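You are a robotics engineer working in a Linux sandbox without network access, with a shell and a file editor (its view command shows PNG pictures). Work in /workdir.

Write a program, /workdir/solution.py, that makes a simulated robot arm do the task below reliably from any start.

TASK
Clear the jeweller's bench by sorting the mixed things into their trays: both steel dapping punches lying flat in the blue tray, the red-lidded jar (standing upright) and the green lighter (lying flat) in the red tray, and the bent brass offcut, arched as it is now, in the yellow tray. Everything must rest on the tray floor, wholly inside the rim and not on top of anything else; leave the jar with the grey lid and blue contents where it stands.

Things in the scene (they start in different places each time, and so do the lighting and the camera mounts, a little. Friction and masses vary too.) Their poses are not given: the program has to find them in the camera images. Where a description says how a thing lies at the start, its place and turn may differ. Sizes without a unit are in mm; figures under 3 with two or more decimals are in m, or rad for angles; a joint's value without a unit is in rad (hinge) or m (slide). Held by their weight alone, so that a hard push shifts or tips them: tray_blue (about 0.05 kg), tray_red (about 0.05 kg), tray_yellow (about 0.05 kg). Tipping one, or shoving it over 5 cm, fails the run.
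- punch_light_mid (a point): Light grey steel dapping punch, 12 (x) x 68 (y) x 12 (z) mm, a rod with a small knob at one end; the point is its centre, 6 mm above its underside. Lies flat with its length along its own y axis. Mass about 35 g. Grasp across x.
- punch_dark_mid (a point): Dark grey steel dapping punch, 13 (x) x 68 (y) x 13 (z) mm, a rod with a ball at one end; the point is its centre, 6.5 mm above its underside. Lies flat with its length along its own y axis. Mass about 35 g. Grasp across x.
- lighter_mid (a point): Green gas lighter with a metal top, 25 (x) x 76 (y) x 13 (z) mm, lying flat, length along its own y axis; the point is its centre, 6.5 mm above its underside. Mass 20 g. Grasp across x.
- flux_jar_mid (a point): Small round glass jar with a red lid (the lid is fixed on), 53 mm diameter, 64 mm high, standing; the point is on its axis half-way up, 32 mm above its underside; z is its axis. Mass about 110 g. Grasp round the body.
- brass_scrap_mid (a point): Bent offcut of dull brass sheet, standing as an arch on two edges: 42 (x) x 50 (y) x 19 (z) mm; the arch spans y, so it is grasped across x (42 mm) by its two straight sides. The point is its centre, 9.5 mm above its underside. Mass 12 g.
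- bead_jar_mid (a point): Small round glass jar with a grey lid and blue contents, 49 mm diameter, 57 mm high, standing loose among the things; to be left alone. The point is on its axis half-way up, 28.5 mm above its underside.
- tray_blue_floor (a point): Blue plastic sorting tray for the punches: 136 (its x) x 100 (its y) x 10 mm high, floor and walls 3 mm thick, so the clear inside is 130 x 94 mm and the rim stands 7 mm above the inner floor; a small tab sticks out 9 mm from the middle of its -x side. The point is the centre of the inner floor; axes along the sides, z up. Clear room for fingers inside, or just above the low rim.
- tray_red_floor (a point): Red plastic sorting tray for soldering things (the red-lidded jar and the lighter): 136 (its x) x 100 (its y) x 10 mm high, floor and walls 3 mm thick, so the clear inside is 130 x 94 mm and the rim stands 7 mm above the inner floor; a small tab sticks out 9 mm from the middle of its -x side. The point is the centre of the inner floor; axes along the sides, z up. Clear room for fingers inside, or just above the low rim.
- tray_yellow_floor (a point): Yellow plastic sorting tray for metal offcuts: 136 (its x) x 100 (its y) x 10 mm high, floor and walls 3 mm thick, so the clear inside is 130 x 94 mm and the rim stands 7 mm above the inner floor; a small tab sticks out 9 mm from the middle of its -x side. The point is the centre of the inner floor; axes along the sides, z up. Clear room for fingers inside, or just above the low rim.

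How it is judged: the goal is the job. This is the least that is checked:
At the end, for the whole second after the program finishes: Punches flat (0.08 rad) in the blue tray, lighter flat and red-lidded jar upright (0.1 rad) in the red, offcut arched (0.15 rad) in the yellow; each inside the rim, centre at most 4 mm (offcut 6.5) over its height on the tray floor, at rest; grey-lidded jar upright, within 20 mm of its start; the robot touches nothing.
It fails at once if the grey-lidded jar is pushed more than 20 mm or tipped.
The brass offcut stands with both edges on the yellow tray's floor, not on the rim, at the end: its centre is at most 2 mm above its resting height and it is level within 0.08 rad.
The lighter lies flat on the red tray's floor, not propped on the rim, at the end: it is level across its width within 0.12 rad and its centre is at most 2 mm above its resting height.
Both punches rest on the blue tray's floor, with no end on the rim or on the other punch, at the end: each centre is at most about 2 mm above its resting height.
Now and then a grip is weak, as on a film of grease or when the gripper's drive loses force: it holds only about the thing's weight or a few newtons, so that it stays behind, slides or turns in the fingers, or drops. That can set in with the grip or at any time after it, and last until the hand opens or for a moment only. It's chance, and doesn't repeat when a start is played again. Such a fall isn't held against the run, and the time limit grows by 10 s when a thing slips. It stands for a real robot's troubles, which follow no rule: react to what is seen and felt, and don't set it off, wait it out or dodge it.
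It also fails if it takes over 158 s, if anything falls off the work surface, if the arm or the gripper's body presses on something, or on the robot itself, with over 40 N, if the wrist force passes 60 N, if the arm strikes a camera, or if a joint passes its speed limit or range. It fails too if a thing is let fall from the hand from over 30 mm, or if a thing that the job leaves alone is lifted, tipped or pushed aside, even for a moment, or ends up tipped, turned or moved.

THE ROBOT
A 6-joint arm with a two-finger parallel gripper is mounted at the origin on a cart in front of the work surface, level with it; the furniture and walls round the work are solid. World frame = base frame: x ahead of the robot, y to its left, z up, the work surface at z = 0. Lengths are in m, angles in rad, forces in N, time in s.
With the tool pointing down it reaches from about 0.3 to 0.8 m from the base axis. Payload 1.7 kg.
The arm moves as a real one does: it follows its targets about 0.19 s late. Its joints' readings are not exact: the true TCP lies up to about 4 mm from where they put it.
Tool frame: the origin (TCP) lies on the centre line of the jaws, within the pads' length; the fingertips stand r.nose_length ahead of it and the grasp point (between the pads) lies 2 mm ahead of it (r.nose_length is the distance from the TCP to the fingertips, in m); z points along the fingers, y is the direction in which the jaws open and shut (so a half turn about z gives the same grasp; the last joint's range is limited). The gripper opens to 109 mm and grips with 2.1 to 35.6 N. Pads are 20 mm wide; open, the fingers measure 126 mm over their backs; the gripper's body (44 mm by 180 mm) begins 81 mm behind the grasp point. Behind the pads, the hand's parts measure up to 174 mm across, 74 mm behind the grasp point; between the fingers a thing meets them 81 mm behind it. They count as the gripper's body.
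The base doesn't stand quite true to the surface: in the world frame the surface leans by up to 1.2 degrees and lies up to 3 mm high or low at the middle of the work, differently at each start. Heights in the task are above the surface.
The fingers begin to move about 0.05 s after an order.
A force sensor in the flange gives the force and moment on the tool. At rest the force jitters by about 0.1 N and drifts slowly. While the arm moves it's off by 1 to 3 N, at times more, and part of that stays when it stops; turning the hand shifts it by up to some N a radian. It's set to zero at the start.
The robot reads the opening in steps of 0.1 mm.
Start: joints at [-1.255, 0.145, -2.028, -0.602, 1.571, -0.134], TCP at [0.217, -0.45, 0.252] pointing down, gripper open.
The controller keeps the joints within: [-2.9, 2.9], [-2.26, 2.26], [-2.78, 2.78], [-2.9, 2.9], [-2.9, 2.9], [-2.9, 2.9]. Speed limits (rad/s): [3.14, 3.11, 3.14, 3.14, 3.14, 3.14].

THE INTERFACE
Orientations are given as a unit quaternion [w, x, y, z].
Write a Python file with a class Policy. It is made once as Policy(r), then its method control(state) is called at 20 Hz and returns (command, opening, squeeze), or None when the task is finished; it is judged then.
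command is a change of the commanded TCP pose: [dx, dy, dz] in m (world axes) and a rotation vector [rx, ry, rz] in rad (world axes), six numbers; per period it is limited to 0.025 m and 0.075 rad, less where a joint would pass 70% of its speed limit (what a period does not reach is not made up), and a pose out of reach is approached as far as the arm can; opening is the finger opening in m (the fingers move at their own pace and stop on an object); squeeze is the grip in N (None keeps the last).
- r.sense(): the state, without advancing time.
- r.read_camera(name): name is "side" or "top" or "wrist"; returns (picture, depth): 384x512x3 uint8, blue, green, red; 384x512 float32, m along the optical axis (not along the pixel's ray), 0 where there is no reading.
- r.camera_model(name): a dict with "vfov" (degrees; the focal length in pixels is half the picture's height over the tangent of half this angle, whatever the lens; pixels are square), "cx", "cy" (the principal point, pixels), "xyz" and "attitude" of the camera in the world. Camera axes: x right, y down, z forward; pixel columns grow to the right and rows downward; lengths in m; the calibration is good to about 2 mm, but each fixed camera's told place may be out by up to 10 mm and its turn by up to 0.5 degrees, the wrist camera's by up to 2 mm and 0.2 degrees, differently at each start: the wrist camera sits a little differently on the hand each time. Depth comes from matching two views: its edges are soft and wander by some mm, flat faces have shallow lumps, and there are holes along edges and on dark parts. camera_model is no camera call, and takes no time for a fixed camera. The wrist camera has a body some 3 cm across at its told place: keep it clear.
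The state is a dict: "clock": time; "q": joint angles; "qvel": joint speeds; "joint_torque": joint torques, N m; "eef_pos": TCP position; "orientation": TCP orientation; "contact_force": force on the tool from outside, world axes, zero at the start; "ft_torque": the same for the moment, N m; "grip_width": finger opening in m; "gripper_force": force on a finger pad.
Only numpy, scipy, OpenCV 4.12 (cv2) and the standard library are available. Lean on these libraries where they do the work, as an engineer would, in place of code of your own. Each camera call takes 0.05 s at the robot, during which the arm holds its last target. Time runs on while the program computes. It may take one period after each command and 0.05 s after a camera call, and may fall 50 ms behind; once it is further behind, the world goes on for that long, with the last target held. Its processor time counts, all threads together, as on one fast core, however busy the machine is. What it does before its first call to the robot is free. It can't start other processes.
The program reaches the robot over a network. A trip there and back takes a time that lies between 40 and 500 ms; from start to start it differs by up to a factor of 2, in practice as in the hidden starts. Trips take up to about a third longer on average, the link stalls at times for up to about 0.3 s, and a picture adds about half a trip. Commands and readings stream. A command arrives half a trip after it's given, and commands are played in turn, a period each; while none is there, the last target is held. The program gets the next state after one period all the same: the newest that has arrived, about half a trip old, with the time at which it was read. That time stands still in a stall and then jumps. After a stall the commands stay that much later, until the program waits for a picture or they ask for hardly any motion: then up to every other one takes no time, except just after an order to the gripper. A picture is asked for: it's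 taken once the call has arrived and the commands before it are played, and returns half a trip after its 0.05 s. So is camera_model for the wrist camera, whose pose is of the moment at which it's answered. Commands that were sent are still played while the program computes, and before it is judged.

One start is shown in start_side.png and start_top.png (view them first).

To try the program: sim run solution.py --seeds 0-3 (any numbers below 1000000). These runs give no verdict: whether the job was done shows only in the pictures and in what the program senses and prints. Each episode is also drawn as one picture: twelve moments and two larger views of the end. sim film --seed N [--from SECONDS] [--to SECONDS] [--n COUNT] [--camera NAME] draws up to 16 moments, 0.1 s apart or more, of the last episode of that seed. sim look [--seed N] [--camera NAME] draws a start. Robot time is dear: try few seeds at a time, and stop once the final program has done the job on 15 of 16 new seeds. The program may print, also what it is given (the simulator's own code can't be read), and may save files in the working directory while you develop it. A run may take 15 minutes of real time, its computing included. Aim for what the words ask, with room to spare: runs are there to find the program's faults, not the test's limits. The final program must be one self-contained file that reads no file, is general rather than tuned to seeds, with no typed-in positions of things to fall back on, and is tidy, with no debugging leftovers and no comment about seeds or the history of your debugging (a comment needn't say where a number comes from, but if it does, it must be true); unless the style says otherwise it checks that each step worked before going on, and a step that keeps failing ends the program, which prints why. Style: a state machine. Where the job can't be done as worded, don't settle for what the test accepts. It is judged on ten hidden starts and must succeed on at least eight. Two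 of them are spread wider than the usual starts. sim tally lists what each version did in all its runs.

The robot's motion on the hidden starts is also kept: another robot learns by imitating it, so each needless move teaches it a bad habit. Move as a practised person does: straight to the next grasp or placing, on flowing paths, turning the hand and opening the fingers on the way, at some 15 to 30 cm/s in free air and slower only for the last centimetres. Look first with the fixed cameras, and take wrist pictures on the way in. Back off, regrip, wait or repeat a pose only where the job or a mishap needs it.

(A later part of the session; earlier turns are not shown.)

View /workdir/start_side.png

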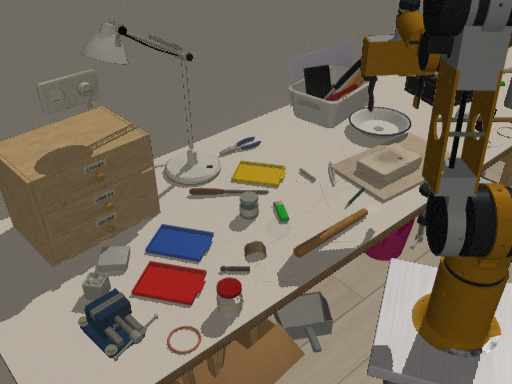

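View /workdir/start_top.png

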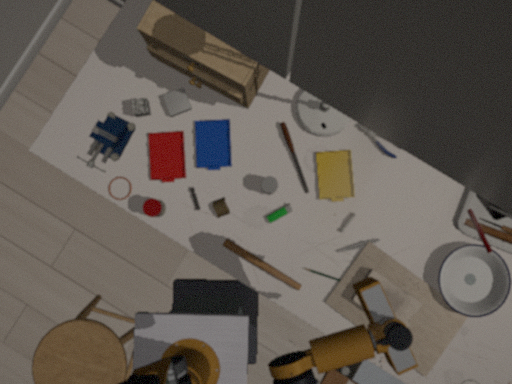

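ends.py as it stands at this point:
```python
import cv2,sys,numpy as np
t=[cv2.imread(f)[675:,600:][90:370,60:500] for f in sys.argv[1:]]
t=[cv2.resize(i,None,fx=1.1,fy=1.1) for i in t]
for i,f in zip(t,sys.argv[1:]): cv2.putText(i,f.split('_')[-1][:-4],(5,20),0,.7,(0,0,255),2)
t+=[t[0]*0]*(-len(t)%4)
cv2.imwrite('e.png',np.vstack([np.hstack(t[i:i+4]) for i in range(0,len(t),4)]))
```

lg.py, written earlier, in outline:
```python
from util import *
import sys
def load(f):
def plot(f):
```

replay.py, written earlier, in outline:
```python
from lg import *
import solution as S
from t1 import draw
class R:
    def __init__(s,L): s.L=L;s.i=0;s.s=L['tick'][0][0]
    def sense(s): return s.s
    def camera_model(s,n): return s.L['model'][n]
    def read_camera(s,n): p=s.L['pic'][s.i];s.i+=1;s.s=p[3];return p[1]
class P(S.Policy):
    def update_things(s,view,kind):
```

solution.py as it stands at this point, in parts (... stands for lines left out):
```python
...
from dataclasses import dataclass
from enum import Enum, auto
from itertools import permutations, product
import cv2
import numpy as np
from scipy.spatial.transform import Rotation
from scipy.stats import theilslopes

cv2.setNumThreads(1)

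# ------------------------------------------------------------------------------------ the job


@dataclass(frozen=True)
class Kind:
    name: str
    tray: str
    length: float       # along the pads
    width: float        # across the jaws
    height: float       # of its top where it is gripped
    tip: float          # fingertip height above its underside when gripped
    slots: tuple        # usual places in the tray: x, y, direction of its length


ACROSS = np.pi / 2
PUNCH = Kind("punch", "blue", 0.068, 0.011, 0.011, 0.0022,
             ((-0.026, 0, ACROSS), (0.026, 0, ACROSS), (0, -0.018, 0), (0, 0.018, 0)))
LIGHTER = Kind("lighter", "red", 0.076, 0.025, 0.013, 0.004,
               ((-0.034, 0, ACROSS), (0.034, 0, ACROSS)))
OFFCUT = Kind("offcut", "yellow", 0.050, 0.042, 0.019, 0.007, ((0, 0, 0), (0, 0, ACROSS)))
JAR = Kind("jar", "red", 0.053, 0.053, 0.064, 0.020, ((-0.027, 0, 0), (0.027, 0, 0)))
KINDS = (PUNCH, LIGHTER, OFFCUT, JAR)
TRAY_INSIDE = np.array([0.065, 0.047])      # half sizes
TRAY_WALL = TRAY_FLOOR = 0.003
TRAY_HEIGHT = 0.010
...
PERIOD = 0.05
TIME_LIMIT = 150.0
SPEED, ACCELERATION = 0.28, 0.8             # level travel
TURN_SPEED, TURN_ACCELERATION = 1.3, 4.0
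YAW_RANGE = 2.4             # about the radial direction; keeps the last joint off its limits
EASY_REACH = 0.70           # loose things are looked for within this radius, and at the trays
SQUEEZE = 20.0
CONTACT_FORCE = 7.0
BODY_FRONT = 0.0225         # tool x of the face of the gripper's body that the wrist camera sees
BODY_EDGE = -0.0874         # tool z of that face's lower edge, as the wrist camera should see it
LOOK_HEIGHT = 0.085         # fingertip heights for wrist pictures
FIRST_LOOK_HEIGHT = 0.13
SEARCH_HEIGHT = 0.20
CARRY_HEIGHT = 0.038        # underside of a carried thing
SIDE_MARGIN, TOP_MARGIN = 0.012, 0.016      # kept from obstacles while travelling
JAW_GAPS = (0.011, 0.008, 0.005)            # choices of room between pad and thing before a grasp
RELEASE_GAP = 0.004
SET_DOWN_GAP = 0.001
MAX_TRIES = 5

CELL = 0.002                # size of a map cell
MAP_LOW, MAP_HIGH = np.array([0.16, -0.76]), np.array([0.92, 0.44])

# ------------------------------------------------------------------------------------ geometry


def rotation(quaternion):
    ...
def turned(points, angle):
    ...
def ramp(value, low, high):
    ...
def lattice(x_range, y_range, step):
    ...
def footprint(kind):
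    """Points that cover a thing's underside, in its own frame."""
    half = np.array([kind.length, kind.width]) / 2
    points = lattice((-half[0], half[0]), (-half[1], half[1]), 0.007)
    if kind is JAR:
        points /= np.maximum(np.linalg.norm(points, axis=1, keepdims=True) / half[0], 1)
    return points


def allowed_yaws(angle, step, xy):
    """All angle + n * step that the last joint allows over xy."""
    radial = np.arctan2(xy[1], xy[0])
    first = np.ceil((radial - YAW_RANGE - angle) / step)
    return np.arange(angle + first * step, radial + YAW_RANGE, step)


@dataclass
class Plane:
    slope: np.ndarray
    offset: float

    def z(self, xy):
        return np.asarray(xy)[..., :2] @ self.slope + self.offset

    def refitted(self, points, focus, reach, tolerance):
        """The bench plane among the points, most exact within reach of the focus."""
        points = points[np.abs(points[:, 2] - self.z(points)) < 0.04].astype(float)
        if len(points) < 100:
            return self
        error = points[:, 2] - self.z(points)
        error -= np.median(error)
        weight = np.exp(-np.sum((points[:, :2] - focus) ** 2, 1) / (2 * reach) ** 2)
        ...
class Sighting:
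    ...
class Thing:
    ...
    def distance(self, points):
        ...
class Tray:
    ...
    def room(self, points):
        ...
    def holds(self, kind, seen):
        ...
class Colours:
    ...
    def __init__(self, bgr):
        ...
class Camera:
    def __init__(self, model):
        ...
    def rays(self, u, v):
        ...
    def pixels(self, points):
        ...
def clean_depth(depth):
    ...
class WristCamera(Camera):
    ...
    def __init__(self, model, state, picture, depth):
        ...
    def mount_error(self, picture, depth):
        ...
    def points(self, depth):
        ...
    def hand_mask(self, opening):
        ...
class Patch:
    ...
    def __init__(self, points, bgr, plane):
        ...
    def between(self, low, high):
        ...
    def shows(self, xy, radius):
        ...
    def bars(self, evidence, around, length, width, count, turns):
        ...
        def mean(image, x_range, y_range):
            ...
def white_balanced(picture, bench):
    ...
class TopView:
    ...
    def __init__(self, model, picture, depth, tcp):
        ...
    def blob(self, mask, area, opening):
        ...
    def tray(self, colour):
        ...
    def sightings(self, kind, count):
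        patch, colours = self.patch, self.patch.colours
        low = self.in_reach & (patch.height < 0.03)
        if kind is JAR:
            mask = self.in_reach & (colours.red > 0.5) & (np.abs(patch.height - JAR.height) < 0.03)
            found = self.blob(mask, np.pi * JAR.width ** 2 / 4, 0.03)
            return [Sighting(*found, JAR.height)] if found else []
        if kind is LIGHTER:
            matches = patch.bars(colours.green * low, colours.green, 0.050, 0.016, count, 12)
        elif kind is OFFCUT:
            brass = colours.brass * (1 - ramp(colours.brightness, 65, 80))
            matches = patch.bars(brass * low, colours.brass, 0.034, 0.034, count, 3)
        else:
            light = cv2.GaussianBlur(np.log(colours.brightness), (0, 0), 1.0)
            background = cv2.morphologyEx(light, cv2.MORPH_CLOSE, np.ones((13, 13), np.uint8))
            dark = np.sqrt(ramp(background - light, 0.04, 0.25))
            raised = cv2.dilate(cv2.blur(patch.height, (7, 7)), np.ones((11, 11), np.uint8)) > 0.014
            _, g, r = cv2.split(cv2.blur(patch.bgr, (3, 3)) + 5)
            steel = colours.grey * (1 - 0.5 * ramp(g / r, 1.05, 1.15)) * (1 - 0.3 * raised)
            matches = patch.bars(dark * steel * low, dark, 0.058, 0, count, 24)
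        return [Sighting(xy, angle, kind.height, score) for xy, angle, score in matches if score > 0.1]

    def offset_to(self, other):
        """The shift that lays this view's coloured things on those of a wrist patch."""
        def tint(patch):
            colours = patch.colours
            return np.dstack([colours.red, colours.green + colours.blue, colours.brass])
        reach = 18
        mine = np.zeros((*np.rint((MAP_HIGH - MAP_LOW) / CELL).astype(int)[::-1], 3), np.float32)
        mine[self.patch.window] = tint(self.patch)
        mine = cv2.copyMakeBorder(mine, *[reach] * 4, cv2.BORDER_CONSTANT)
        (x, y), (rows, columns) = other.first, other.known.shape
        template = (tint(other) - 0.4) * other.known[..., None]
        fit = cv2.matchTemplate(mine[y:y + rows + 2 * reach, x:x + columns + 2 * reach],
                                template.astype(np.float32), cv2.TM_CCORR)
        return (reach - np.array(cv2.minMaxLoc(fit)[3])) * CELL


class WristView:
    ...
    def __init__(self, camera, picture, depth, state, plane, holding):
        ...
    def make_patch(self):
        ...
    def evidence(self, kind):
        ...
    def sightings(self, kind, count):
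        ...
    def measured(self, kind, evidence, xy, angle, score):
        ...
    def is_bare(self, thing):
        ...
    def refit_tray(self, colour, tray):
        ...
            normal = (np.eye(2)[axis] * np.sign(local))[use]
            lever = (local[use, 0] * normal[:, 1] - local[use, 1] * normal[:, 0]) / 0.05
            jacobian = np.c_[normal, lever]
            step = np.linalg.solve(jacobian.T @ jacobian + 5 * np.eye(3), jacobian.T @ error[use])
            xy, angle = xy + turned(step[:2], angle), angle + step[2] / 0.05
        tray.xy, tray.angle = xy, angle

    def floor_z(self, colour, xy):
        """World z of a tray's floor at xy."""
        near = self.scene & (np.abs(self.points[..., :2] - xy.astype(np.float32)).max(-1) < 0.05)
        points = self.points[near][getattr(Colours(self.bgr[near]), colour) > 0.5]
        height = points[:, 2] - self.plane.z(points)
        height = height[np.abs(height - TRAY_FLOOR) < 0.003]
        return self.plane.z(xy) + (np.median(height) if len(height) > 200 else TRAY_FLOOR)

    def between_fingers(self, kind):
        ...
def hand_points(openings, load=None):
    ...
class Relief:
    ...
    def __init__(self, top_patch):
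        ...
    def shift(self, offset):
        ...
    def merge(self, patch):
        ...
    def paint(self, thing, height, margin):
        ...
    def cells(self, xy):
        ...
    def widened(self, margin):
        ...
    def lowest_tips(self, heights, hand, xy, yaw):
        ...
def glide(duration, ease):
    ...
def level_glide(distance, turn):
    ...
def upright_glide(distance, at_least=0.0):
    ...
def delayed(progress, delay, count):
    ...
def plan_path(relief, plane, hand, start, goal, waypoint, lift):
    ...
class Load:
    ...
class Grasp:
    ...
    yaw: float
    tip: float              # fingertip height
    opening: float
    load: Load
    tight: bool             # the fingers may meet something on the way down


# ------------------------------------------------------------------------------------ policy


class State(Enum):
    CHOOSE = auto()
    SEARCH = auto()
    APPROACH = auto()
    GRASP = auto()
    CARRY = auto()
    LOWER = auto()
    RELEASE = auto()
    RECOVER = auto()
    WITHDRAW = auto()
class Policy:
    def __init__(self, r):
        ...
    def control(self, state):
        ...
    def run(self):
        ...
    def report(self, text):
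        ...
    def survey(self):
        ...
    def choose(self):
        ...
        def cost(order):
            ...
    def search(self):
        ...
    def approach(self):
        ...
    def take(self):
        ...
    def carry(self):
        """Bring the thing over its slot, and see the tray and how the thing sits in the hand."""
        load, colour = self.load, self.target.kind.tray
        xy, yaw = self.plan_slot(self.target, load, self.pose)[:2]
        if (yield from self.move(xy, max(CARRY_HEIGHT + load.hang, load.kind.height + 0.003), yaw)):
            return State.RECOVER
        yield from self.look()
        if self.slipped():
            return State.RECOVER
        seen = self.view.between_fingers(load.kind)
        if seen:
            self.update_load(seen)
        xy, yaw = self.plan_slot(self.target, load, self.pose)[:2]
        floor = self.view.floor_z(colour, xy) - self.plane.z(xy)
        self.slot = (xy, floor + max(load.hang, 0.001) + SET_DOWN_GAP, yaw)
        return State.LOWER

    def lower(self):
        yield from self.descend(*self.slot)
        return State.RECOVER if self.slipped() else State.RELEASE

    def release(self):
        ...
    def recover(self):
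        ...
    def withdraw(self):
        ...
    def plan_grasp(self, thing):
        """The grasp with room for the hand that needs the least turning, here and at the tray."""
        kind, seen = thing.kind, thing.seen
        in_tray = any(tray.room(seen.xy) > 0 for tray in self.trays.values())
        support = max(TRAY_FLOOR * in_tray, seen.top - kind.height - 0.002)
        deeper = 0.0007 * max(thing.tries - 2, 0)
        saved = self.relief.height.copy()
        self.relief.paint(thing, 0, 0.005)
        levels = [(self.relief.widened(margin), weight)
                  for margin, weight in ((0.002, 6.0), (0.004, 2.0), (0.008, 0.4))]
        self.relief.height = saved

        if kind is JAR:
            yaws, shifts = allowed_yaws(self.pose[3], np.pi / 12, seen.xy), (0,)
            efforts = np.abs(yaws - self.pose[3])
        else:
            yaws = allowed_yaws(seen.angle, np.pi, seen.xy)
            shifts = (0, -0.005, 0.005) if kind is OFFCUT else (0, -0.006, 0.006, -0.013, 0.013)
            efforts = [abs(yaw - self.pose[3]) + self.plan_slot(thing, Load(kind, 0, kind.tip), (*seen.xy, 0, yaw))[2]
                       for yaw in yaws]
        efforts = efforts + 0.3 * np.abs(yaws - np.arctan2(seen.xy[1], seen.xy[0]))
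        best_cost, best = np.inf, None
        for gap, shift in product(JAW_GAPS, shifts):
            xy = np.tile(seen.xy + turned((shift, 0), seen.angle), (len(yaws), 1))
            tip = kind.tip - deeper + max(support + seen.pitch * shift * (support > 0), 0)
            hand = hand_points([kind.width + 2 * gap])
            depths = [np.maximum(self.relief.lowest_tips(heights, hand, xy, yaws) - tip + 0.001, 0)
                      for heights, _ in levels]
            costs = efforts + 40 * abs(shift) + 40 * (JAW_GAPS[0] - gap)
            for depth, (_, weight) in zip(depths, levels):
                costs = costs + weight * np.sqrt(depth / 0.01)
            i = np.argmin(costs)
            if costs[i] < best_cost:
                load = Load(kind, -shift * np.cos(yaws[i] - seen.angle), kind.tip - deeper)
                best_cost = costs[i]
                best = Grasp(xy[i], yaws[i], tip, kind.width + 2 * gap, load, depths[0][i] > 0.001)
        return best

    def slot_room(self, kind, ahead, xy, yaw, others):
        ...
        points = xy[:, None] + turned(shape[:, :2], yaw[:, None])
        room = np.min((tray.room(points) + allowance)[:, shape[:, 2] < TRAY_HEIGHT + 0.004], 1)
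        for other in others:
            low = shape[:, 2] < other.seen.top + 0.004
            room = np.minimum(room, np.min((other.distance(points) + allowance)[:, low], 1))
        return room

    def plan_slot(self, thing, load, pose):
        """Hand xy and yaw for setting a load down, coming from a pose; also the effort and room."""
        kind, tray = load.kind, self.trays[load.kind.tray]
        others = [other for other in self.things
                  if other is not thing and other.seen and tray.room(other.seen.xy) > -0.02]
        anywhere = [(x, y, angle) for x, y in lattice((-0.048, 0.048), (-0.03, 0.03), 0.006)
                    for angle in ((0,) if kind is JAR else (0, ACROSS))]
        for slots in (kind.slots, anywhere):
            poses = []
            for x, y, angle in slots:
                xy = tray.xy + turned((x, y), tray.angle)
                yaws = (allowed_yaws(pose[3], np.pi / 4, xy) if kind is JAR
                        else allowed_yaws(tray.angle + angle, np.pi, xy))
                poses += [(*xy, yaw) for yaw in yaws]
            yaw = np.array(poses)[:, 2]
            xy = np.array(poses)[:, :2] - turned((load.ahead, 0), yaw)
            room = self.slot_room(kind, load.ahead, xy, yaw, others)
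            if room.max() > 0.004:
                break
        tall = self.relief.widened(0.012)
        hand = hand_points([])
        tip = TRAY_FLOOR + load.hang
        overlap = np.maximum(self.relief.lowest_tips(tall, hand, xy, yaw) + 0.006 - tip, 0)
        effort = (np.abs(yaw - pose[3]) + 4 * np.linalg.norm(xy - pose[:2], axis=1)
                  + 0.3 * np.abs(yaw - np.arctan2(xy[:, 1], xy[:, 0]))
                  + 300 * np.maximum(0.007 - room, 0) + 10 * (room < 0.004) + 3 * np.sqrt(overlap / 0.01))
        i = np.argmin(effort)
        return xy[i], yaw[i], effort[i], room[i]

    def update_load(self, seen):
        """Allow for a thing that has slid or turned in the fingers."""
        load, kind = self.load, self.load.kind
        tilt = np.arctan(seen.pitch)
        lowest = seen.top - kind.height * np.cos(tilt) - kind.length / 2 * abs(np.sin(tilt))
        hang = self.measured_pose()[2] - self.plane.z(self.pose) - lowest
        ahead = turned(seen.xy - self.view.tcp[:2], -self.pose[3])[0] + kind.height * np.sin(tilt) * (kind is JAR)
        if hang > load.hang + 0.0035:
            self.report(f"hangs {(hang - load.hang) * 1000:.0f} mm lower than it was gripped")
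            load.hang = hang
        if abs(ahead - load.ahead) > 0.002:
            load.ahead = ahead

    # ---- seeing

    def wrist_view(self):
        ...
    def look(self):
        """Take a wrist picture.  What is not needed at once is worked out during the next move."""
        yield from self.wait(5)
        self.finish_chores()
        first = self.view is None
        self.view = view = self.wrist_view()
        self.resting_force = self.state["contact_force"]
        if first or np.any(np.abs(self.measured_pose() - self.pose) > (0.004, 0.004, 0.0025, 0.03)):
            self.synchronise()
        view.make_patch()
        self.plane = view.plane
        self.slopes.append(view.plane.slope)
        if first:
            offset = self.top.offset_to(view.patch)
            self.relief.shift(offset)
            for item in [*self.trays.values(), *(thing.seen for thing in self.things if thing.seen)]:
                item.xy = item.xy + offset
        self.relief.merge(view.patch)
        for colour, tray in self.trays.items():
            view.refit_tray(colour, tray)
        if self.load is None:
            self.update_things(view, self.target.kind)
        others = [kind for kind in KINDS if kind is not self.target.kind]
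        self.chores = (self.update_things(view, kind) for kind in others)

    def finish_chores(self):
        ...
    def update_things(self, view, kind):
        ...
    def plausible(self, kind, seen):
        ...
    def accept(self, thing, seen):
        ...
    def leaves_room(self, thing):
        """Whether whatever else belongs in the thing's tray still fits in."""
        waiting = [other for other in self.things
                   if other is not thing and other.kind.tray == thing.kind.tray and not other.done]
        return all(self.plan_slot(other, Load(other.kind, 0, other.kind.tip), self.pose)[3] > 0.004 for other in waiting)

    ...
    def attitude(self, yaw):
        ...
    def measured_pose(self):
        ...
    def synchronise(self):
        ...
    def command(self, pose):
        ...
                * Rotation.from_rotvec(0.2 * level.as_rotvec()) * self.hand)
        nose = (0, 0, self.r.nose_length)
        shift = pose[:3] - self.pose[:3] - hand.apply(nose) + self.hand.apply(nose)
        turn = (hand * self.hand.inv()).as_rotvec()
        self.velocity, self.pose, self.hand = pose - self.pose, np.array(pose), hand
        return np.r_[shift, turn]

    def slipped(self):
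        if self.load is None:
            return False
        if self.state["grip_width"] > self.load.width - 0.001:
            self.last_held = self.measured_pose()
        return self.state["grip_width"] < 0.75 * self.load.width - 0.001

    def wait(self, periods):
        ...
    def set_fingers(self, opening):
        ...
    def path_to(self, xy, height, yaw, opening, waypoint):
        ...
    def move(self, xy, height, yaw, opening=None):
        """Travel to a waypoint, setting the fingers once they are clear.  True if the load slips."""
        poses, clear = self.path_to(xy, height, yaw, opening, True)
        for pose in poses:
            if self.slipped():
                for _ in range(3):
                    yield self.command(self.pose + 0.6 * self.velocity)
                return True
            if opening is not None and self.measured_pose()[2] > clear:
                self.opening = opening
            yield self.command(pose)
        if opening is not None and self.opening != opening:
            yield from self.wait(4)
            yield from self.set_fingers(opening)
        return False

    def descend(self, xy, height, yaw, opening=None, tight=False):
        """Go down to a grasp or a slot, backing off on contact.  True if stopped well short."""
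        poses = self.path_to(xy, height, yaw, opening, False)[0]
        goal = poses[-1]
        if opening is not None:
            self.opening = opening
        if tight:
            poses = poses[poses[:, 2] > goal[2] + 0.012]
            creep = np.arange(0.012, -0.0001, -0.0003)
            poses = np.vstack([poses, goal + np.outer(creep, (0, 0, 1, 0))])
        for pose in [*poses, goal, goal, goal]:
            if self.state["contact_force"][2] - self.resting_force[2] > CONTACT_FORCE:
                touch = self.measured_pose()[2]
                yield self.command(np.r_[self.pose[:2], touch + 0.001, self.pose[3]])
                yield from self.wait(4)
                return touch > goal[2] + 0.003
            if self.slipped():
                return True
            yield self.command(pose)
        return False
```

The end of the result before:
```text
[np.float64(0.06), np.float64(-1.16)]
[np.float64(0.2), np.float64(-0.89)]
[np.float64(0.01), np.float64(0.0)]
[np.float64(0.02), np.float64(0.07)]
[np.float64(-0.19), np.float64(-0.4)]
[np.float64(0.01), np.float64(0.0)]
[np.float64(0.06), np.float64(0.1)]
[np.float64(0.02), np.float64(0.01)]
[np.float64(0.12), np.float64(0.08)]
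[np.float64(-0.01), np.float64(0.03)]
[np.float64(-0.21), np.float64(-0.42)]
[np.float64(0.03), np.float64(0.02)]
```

```bash
cd /workdir; cat > ed7.py <<'E'
s=open('solution.py').read()
def rep(a,b):
    global s
    assert a in s,a
    s=s.replace(a,b)
rep("SET_DOWN_GAP = 0.001\n","SET_DOWN_GAP = 0.0015\n")
rep('''            matches = patch.bars(brass * low, colours.brass, 0.034, 0.034, count, 3)
''','''            matches = [(xy, self.shading_direction(xy), score)
                       for xy, _, score in patch.bars(brass * low, colours.brass, 0.034, 0.034, count, 3)]
''')
rep('''    def offset_to(self''','''    def shading_direction(self, xy):
        """The direction in which the brightness changes most round xy: the span of an arch."""
        dy, dx = np.gradient(cv2.GaussianBlur(np.log(self.patch.colours.brightness), (0, 0), 0.8))
        near = np.linalg.norm(self.patch.xy - xy, axis=-1) < 0.0115
        return np.angle(np.sum((dx[near] + 1j * dy[near]) ** 2)) / 2

    def offset_to(self''')
rep('''        yield from self.wait(5)
        self.finish_chores()''','''        for waited in range(SETTLE_PERIODS):
            if waited >= 3 and self.settled(0.006, 0.07):
                break
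            yield from self.wait(1)
        self.finish_chores()''')
rep("MAX_TRIES = 5\n","SETTLE_PERIODS = 30         # longest wait for the arm to catch up with its commands\nMAX_TRIES = 5\n")
rep('''    def slipped(self):''','''    def settled(self, distance, joint_speed):
        """Whether the arm has caught up with its commands."""
        return (np.linalg.norm((self.measured_pose() - self.pose)[:3]) < distance
                and np.abs(self.state["qvel"]).max() < joint_speed)

    def slipped(self):''')
rep('''        for pose in [*poses, goal, goal, goal]:
''','''        for i, pose in enumerate([*poses, *[goal] * SETTLE_PERIODS]):
''')
rep('''            if self.slipped():
                return True
            yield self.command(pose)
        return False
''','''            if self.slipped():
                return True
            if i >= len(poses) and self.settled(0.007, 0.25):
                break
            yield self.command(pose)
        return False
''')
a=s.index("    def plan_slot(self"); b=s.index("    def update_load")
s=s[:a]+'''    def plan_slot(self, thing, load, pose):
        """Where to set a load down, coming from a pose: a usual slot, unless that is awkward."""
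        kind, tray = load.kind, self.trays[load.kind.tray]
        others = [other for other in self.things
                  if other is not thing and other.seen and tray.room(other.seen.xy) > -0.02]
        mate_to_come = any(other.kind.tray == kind.tray and other is not thing and other not in others
                           for other in self.things)
        tall = self.relief.widened(0.008)

        def best_of(places):
            poses = []
            for x, y, angle, shift in places:
                xy = tray.xy + turned((x, y), tray.angle)
                yaws = (allowed_yaws(pose[3], np.pi / 6, xy) if kind is JAR
                        else allowed_yaws(tray.angle + angle, np.pi, xy))
                poses += [(*xy, yaw, shift) for yaw in yaws]
            poses = np.array(poses)
            yaw, shift = poses[:, 2], poses[:, 3]
            xy = poses[:, :2] - turned((load.ahead, 0), yaw)
            room = self.slot_room(kind, load.ahead, xy, yaw, others)
            overlap = self.relief.lowest_tips(tall, hand_points([]), xy, yaw) - TRAY_FLOOR - load.hang
            cost = (np.abs(yaw - pose[3]) + 0.3 * np.abs(yaw - np.arctan2(xy[:, 1], xy[:, 0]))
                    + 4 * np.linalg.norm(xy - pose[:2], axis=1) + 30 * shift
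                    + 300 * np.maximum(0.007 - room, 0) + 10 * (room < 0.004)
                    + 3 * np.sqrt(np.maximum(overlap, 0) / 0.01))
            i = np.argmin(cost)
            awkward = room[i] < 0.005 or overlap[i] > 0 or abs(yaw[i] - pose[3]) > 1.7
            return Slot(xy[i], yaw[i], cost[i], room[i], awkward)

        slot = best_of([(*place, 0.0) for place in kind.slots])
        if not slot.awkward:
            return slot
        places = [(x, y, angle, min(np.hypot(x - a, y - b) for a, b, c in kind.slots if c == angle))
                  for x, y in lattice((-0.045, 0.045), (-0.03, 0.03), 0.0076)
                  for angle in {place[2] for place in kind.slots}]
        if mate_to_come and not others:
            places = [place for place in places if place[3] < 0.012]
        return min(slot, best_of(places), key=lambda option: option.cost)

'''+s[b:]
rep('''# ------------------------------------------------------------------------------------ policy
''','''@dataclass
class Slot:
    xy: np.ndarray          # of the hand
    yaw: float
    cost: float
    room: float
    awkward: bool


# ------------------------------------------------------------------------------------ policy
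''')
rep('''        xy, yaw = self.plan_slot(self.target, load, self.pose)[:2]
        if (yield from self.move(xy, max(CARRY_HEIGHT + load.hang, load.kind.height + 0.003), yaw)):''','''        slot = self.plan_slot(self.target, load, self.pose)
        height = max(CARRY_HEIGHT + load.hang, load.kind.height + 0.003)
        if (yield from self.move(slot.xy, height, slot.yaw)):''')
rep('''        xy, yaw = self.plan_slot(self.target, load, self.pose)[:2]
        floor = self.view.floor_z(colour, xy) - self.plane.z(xy)
        self.slot = (xy, floor + max(load.hang, 0.001) + SET_DOWN_GAP, yaw)
''','''        self.slot = self.plan_slot(self.target, load, self.pose)
''')
rep("load, colour = self.load, self.target.kind.tray","load = self.load")
rep('''        yield from self.descend(*self.slot)
''','''        """Set the thing down on the tray's floor."""
        slot = self.slot
        floor = self.view.floor_height(self.load.kind.tray, slot.xy)
        yield from self.descend(slot.xy, floor + max(self.load.hang, 0.001) + SET_DOWN_GAP, slot.yaw)
''')
rep('''    def floor_z(self, colour, xy):
        """World z of a tray's floor at xy."""''','''    def floor_height(self, colour, xy):
        """Height of a tray's floor round xy."""''')
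rep("return self.plane.z(xy) + (np.median(height) if len(height) > 200 else TRAY_FLOOR)","return np.median(height) if len(height) > 200 else TRAY_FLOOR")
rep('''        if kind is JAR:
            yaws, shifts = allowed_yaws(self.pose[3], np.pi / 12, seen.xy), (0,)
            efforts = np.abs(yaws - self.pose[3])
        else:''','''        def slot_from(yaw):
            return self.plan_slot(thing, Load(kind, 0, kind.tip), (*seen.xy, 0, yaw))

        if kind is JAR:
            yaws, shifts = allowed_yaws(self.pose[3], np.pi / 12, seen.xy), (0,)
            efforts = np.abs(yaws - self.pose[3]) + 0.6 * np.abs(yaws - slot_from(self.pose[3]).yaw)
        else:''')
rep('''[abs(yaw - self.pose[3]) + self.plan_slot(thing, Load(kind, 0, kind.tip), (*seen.xy, 0, yaw))[2]
                       for yaw in yaws]''','''[abs(yaw - self.pose[3]) + slot_from(yaw).cost for yaw in yaws]''')
rep('''        return all(self.plan_slot(other, Load(other.kind, 0, other.kind.tip), self.pose)[3] > 0.004 for other in waiting)''','''        return all(self.plan_slot(other, Load(other.kind, 0, other.kind.tip), self.pose).room > 0.004
                   for other in waiting)''')
open('solution.py','w').write(s)
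E
python3 ed7.py; rm runs/*; cat solution.py tail.py > dev.py; sim run dev.py --seeds 2,7,8,9,10,11
```

```text
seed 2: ran (37.23 s, 0.12 s of it while the program computed)
  peaks (forces smoothed over 0.04 s; joint_speed as a share of its limit): {'wrist_N': 7.42, 'joint_speed': 0.48}
  printed:
    runs/r18283956.pkl
          . w 23.7 hang 4.0 | seen hang 3.9 ahead 0.0/-0.0 pitch -0.003
      7.5 s  lighter: placed top -0.0 pitch -0.005 room 8.4
          . w 10.1 hang 2.8 | seen hang 3.8 ahead -2.0/-0.0 pitch -0.015
     13.0 s  first punch: placed top -0.6 pitch -0.012 room 11.3
          . w 50.4 hang 20.4 | seen hang 21.1 ahead -2.5/-0.0 pitch 0.001
     19.6 s  jar: placed top -0.4 pitch 0.001 room 16.1
          . w 37.6 hang 7.2 | seen hang 7.7 ahead 1.0/-0.0 pitch 0.000
     27.3 s  offcut: placed top 0.0 pitch 0.000 room 25.7
          . w 11.4 hang 3.2 | seen hang 3.0 ahead 0.0/-0.0 pitch -0.013
     34.6 s  second punch: placed top 0.3 pitch -0.010 room 12.9
    Done: all five things are in their trays.
seed 7: ran (34.25 s, 0.15 s of it while the program computed)
  peaks (forces smoothed over 0.04 s; joint_speed as a share of its limit): {'wrist_N': 7.85, 'joint_speed': 0.44}
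  printed:
    runs/r18285445.pkl
          . w 37.8 hang 6.2 | seen hang 5.0 ahead -2.0/-0.0 pitch 0.000
      6.6 s  offcut: placed top 0.1 pitch 0.000 room 24.5
          . w 10.5 hang 3.2 | seen hang 3.3 ahead 0.0/-0.0 pitch -0.012
     13.0 s  second punch: placed top -0.4 pitch -0.010 room 23.4
          . w 23.7 hang 4.8 | seen hang 4.3 ahead 0.0/-0.0 pitch 0.007
     19.1 s  lighter: placed top 0.1 pitch 0.006 room 8.3
          . w 11.6 hang 3.1 | seen hang 2.2 ahead -2.0/-0.0 pitch 0.010
     25.6 s  first punch: placed top 0.4 pitch 0.009 room 24.6
          . w 50.8 hang 20.5 | seen hang 22.1 ahead -0.5/-0.0 pitch -0.009
     31.9 s  jar: placed top 0.1 pitch 0.000 room 13.7
    Done: all five things are in their trays.
seed 8: ran (37.18 s, 0.19 s of it while the program computed)
  peaks (forces smoothed over 0.04 s; joint_speed as a share of its limit): {'wrist_N': 7.66, 'joint_speed': 0.41}
  printed:
    runs/r18284439.pkl
          . w 11.6 hang 1.8 | seen hang 0.2 ahead -2.0/-0.0 pitch -0.007
      6.7 s  first punch: placed top 0.6 pitch -0.014 room 10.0
          . w 23.7 hang 5.4 | seen hang 4.9 ahead 0.0/-0.0 pitch -0.010
     14.4 s  lighter: placed top 0.1 pitch -0.006 room 8.5
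          . w 37.9 hang 7.4 | seen hang 7.0 ahead -3.0/-0.0 pitch 0.000
     21.3 s  offcut: placed top 0.3 pitch 0.000 room 25.5
          . w 51.0 hang 20.6 | seen hang 19.9 ahead -2.5/-0.0 pitch -0.001
     27.7 s  jar: placed top 0.2 pitch -0.002 room 10.8
          . w 10.5 hang 2.6 | seen hang 2.7 ahead 0.0/-0.0 pitch 0.007
     34.6 s  second punch: placed top -0.5 pitch 0.010 room 11.1
    Done: all five things are in their trays.
seed 9: ran (36.28 s, 0.13 s of it while the program computed)
  peaks (forces smoothed over 0.04 s; joint_speed as a share of its limit): {'wrist_N': 7.09, 'joint_speed': 0.44}
  printed:
    runs/r18284839.pkl
          . w 38.1 hang 6.3 | seen hang 5.2 ahead -2.0/-0.0 pitch 0.000
      7.7 s  offcut: placed top 0.3 pitch 0.000 room 19.0
          . w 11.6 hang 3.1 | seen hang 2.3 ahead 0.0/-0.0 pitch 0.010
     14.7 s  first punch: placed top 0.6 pitch 0.016 room 11.2
          . w 23.7 hang 4.8 | seen hang 4.4 ahead 0.0/-0.0 pitch -0.002
     20.5 s  lighter: placed top 0.1 pitch -0.005 room 8.4
          . w 10.5 hang 2.9 | seen hang 3.1 ahead 0.0/-0.0 pitch 0.010
     27.6 s  second punch: placed top -0.4 pitch 0.016 room 11.0
          . w 50.8 hang 20.6 | seen hang 20.5 ahead -0.5/-0.0 pitch -0.003
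     33.9 s  jar: placed top 0.0 pitch -0.000 room 12.0
    Done: all five things are in their trays.
seed 10: ran (37.71 s, 0.19 s of it while the program computed)
  peaks (forces smoothed over 0.04 s; joint_speed as a share of its limit): {'wrist_N': 7.23, 'joint_speed': 0.51}
  printed:
    runs/r18386647.pkl
          . w 23.7 hang 4.0 | seen hang 3.4 ahead 0.0/-0.0 pitch -0.004
      7.9 s  lighter: placed top 0.0 pitch -0.006 room 7.6
          . w 50.1 hang 20.7 | seen hang 21.1 ahead -2.5/-0.0 pitch 0.001
     14.6 s  jar: placed top -0.3 pitch -0.002 room 11.3
          . w 37.8 hang 6.7 | seen hang 6.7 ahead 3.0/-0.0 pitch 0.000
     21.2 s  offcut: placed top 0.2 pitch 0.000 room 25.9
          . w 10.2 hang 2.9 | seen hang 3.8 ahead -2.0/-0.0 pitch 0.006
     28.2 s  second punch: placed top -0.5 pitch 0.019 room 24.0
          . w 11.5 hang 2.7 | seen hang 2.4 ahead -2.0/0.0 pitch 0.008
     35.1 s  first punch: placed top 0.5 pitch 0.016 room 23.6
    Done: all five things are in their trays.
seed 11: ran (38.53 s, 0.13 s of it while the program computed)
  peaks (forces smoothed over 0.04 s; joint_speed as a share of its limit): {'wrist_N': 7.16, 'joint_speed': 0.4}
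  printed:
    runs/r18397112.pkl
          . w 23.7 hang 4.1 | seen hang 3.4 ahead -4.0/-0.0 pitch -0.009
      7.9 s  lighter: placed top 0.1 pitch -0.002 room 8.3
          . w 11.5 hang 3.0 | seen hang 2.4 ahead 0.0/-0.0 pitch -0.014
     14.4 s  second punch: placed top 0.6 pitch -0.016 room 23.4
          . w 50.4 hang 20.3 | seen hang 20.3 ahead -0.5/-0.0 pitch -0.001
     22.0 s  jar: placed top -0.1 pitch -0.002 room 11.4
          . w 37.6 hang 6.4 | seen hang 6.1 ahead 2.0/-0.0 pitch 0.000
     28.3 s  offcut: placed top 0.2 pitch 0.000 room 20.2
          . w 10.4 hang 3.2 | seen hang 3.3 ahead -2.0/-0.0 pitch -0.016
     36.0 s  first punch: placed top -0.5 pitch -0.010 room 23.5
    Done: all five things are in their trays.
seed 2 drawn, picture: /workdir/pics/film_38_2.png
seed 7 drawn, picture: /workdir/pics/film_38_7.png
seed 8 drawn, picture: /workdir/pics/film_38_8.png
seed 9 drawn, picture: /workdir/pics/film_38_9.png
seed 10 drawn, picture: /workdir/pics/film_38_10.png
seed 11 drawn, picture: /workdir/pics/film_38_11.png
6 run
```

```bash
cd /workdir; python3 ends.py pics/film_38_*.png; cat > multi.py <<'E'
from lg import *
t=[plot(f) for f in sys.argv[1:]]
cv2.imwrite('m.png',np.vstack([np.hstack([cv2.resize(i[:700],(1450,420),interpolation=3),cv2.resize(i[700:,700:1500],(600,420),interpolation=3)]) for i in t]))
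E
python3 multi.py runs/r18283956.pkl runs/r18284439.pkl runs/r18284839.pkl runs/r18397112.pkl >/dev/null
```

View /workdir/e.png

View /workdir/m.png

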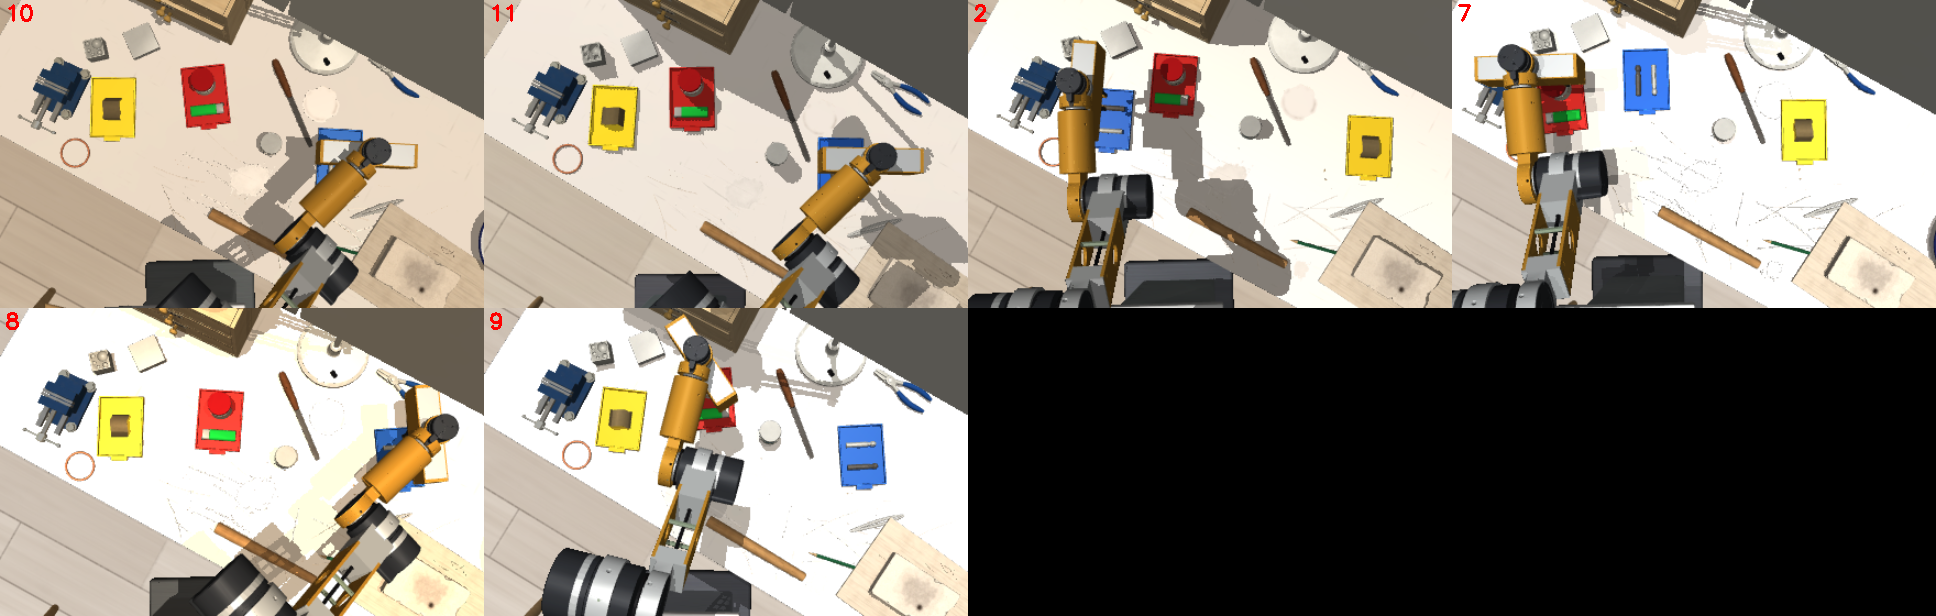

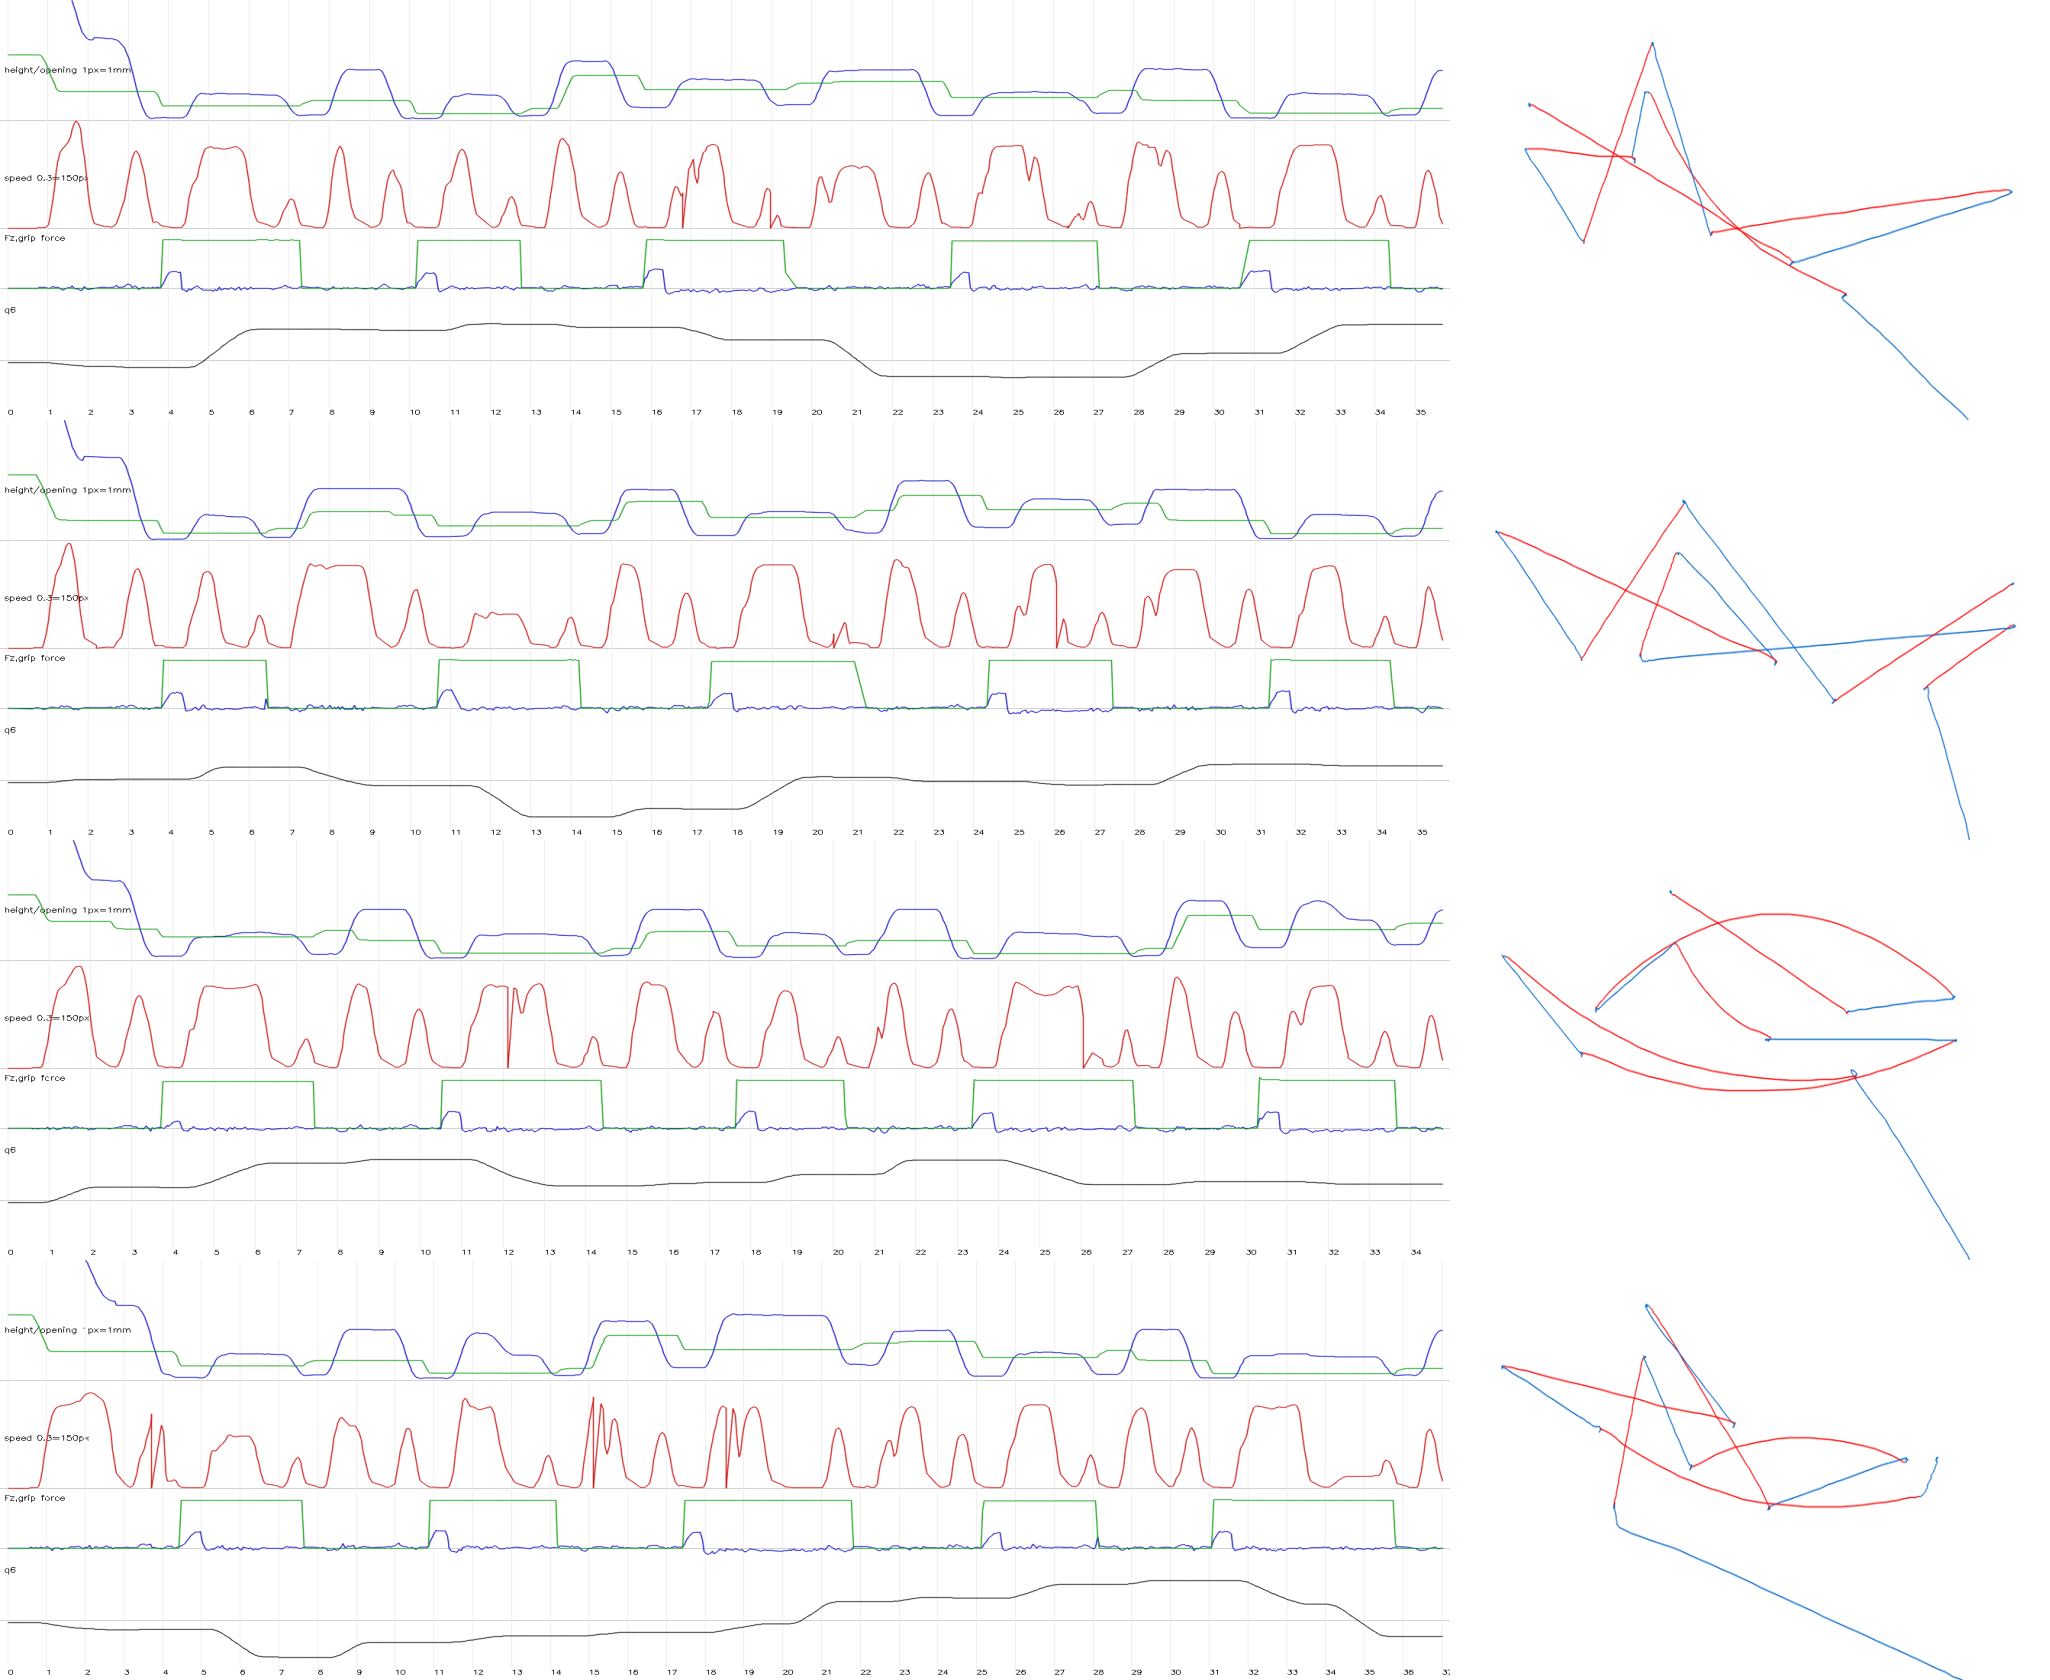

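```bash
cd /workdir; cat > z6.py <<'E'
from replay import *
class Q(S.Policy):
    def plan_slot(s,thing,load,pose,*a):
        o=super().plan_slot(thing,load,pose,*a)
        if s.load is not None:
            tr=s.trays[load.kind.tray];print('%.1f'%s.state['clock'],thing.name,S.turned(o.xy-tr.xy,-tr.angle)*1e3,tr.xy*1e3,'yaw %.2f from %.2f cost %.2f room %.1f'%(o.yaw,pose[3],o.cost,o.room*1e3),o.awkward)
            if thing.name=='jar':
                im=hvis(s.relief.height,s.relief.height>0,0,.3)
                for x,y,z in np.c_[o.xy+S.turned(S.hand_points([])[:,:2],o.yaw),S.hand_points([])[:,2]]: im[s.relief.cells(np.array([x,y]))]=255
                tiles.append(im)
        return o
L=load(sys.argv[1]);r=R(L);p=Q(r)
for i,k in enumerate(L['tick']):
    r.s=k[0] if i else r.s
    if p.control(k[0]) is None: break
cv2.imwrite('m.png',cv2.resize(np.hstack(tiles),None,fx=2,fy=2))
E
OMP_NUM_THREADS=1 OPENBLAS_NUM_THREADS=1 python3 z6.py runs/r18397112.pkl
```

View /workdir/m.png

```text
4.6 lighter [34. -0.] [639. -56.] yaw 1.57 from 0.25 cost 2.55 room 9.0 False
6.9 lighter [34.    -3.998] [641.533 -56.948] yaw 1.60 from 1.57 cost 0.55 room 9.0 False
  7.9 s  lighter: placed
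11.1 second punch [  0. -18.] [ 482. -389.] yaw 0.00 from 0.69 cost 1.93 room 14.5 False
13.3 second punch [ -0. -18.] [ 486.451 -389.477] yaw -0.01 from -0.00 cost 0.22 room 14.5 False
 14.4 s  second punch: placed
17.6 jar [-27.  -0.] [641.454 -58.44 ] yaw -0.01 from -0.01 cost 1.16 room 11.5 False
19.9 jar [-27.   0.] [640.945 -56.585] yaw -1.06 from -0.01 cost 1.35 room 11.5 False
 22.0 s  jar: placed
25.3 offcut [0. 0.] [596.974 118.446] yaw -1.61 from -1.47 cost 1.84 room 22.0 False
27.3 offcut [0. 0.] [595.962 118.237] yaw -1.61 from -1.61 cost 0.55 room 22.0 False
 28.3 s  offcut: placed
31.3 first punch [45. -0.] [ 485.469 -389.728] yaw -1.59 from -2.00 cost 3.28 room 5.5 False
33.8 first punch [ 0. 18.] [ 485.64  -389.626] yaw -0.01 from -1.59 cost 1.98 room 14.5 False
 36.0 s  first punch: placed
Done: all five things are in their trays.
```

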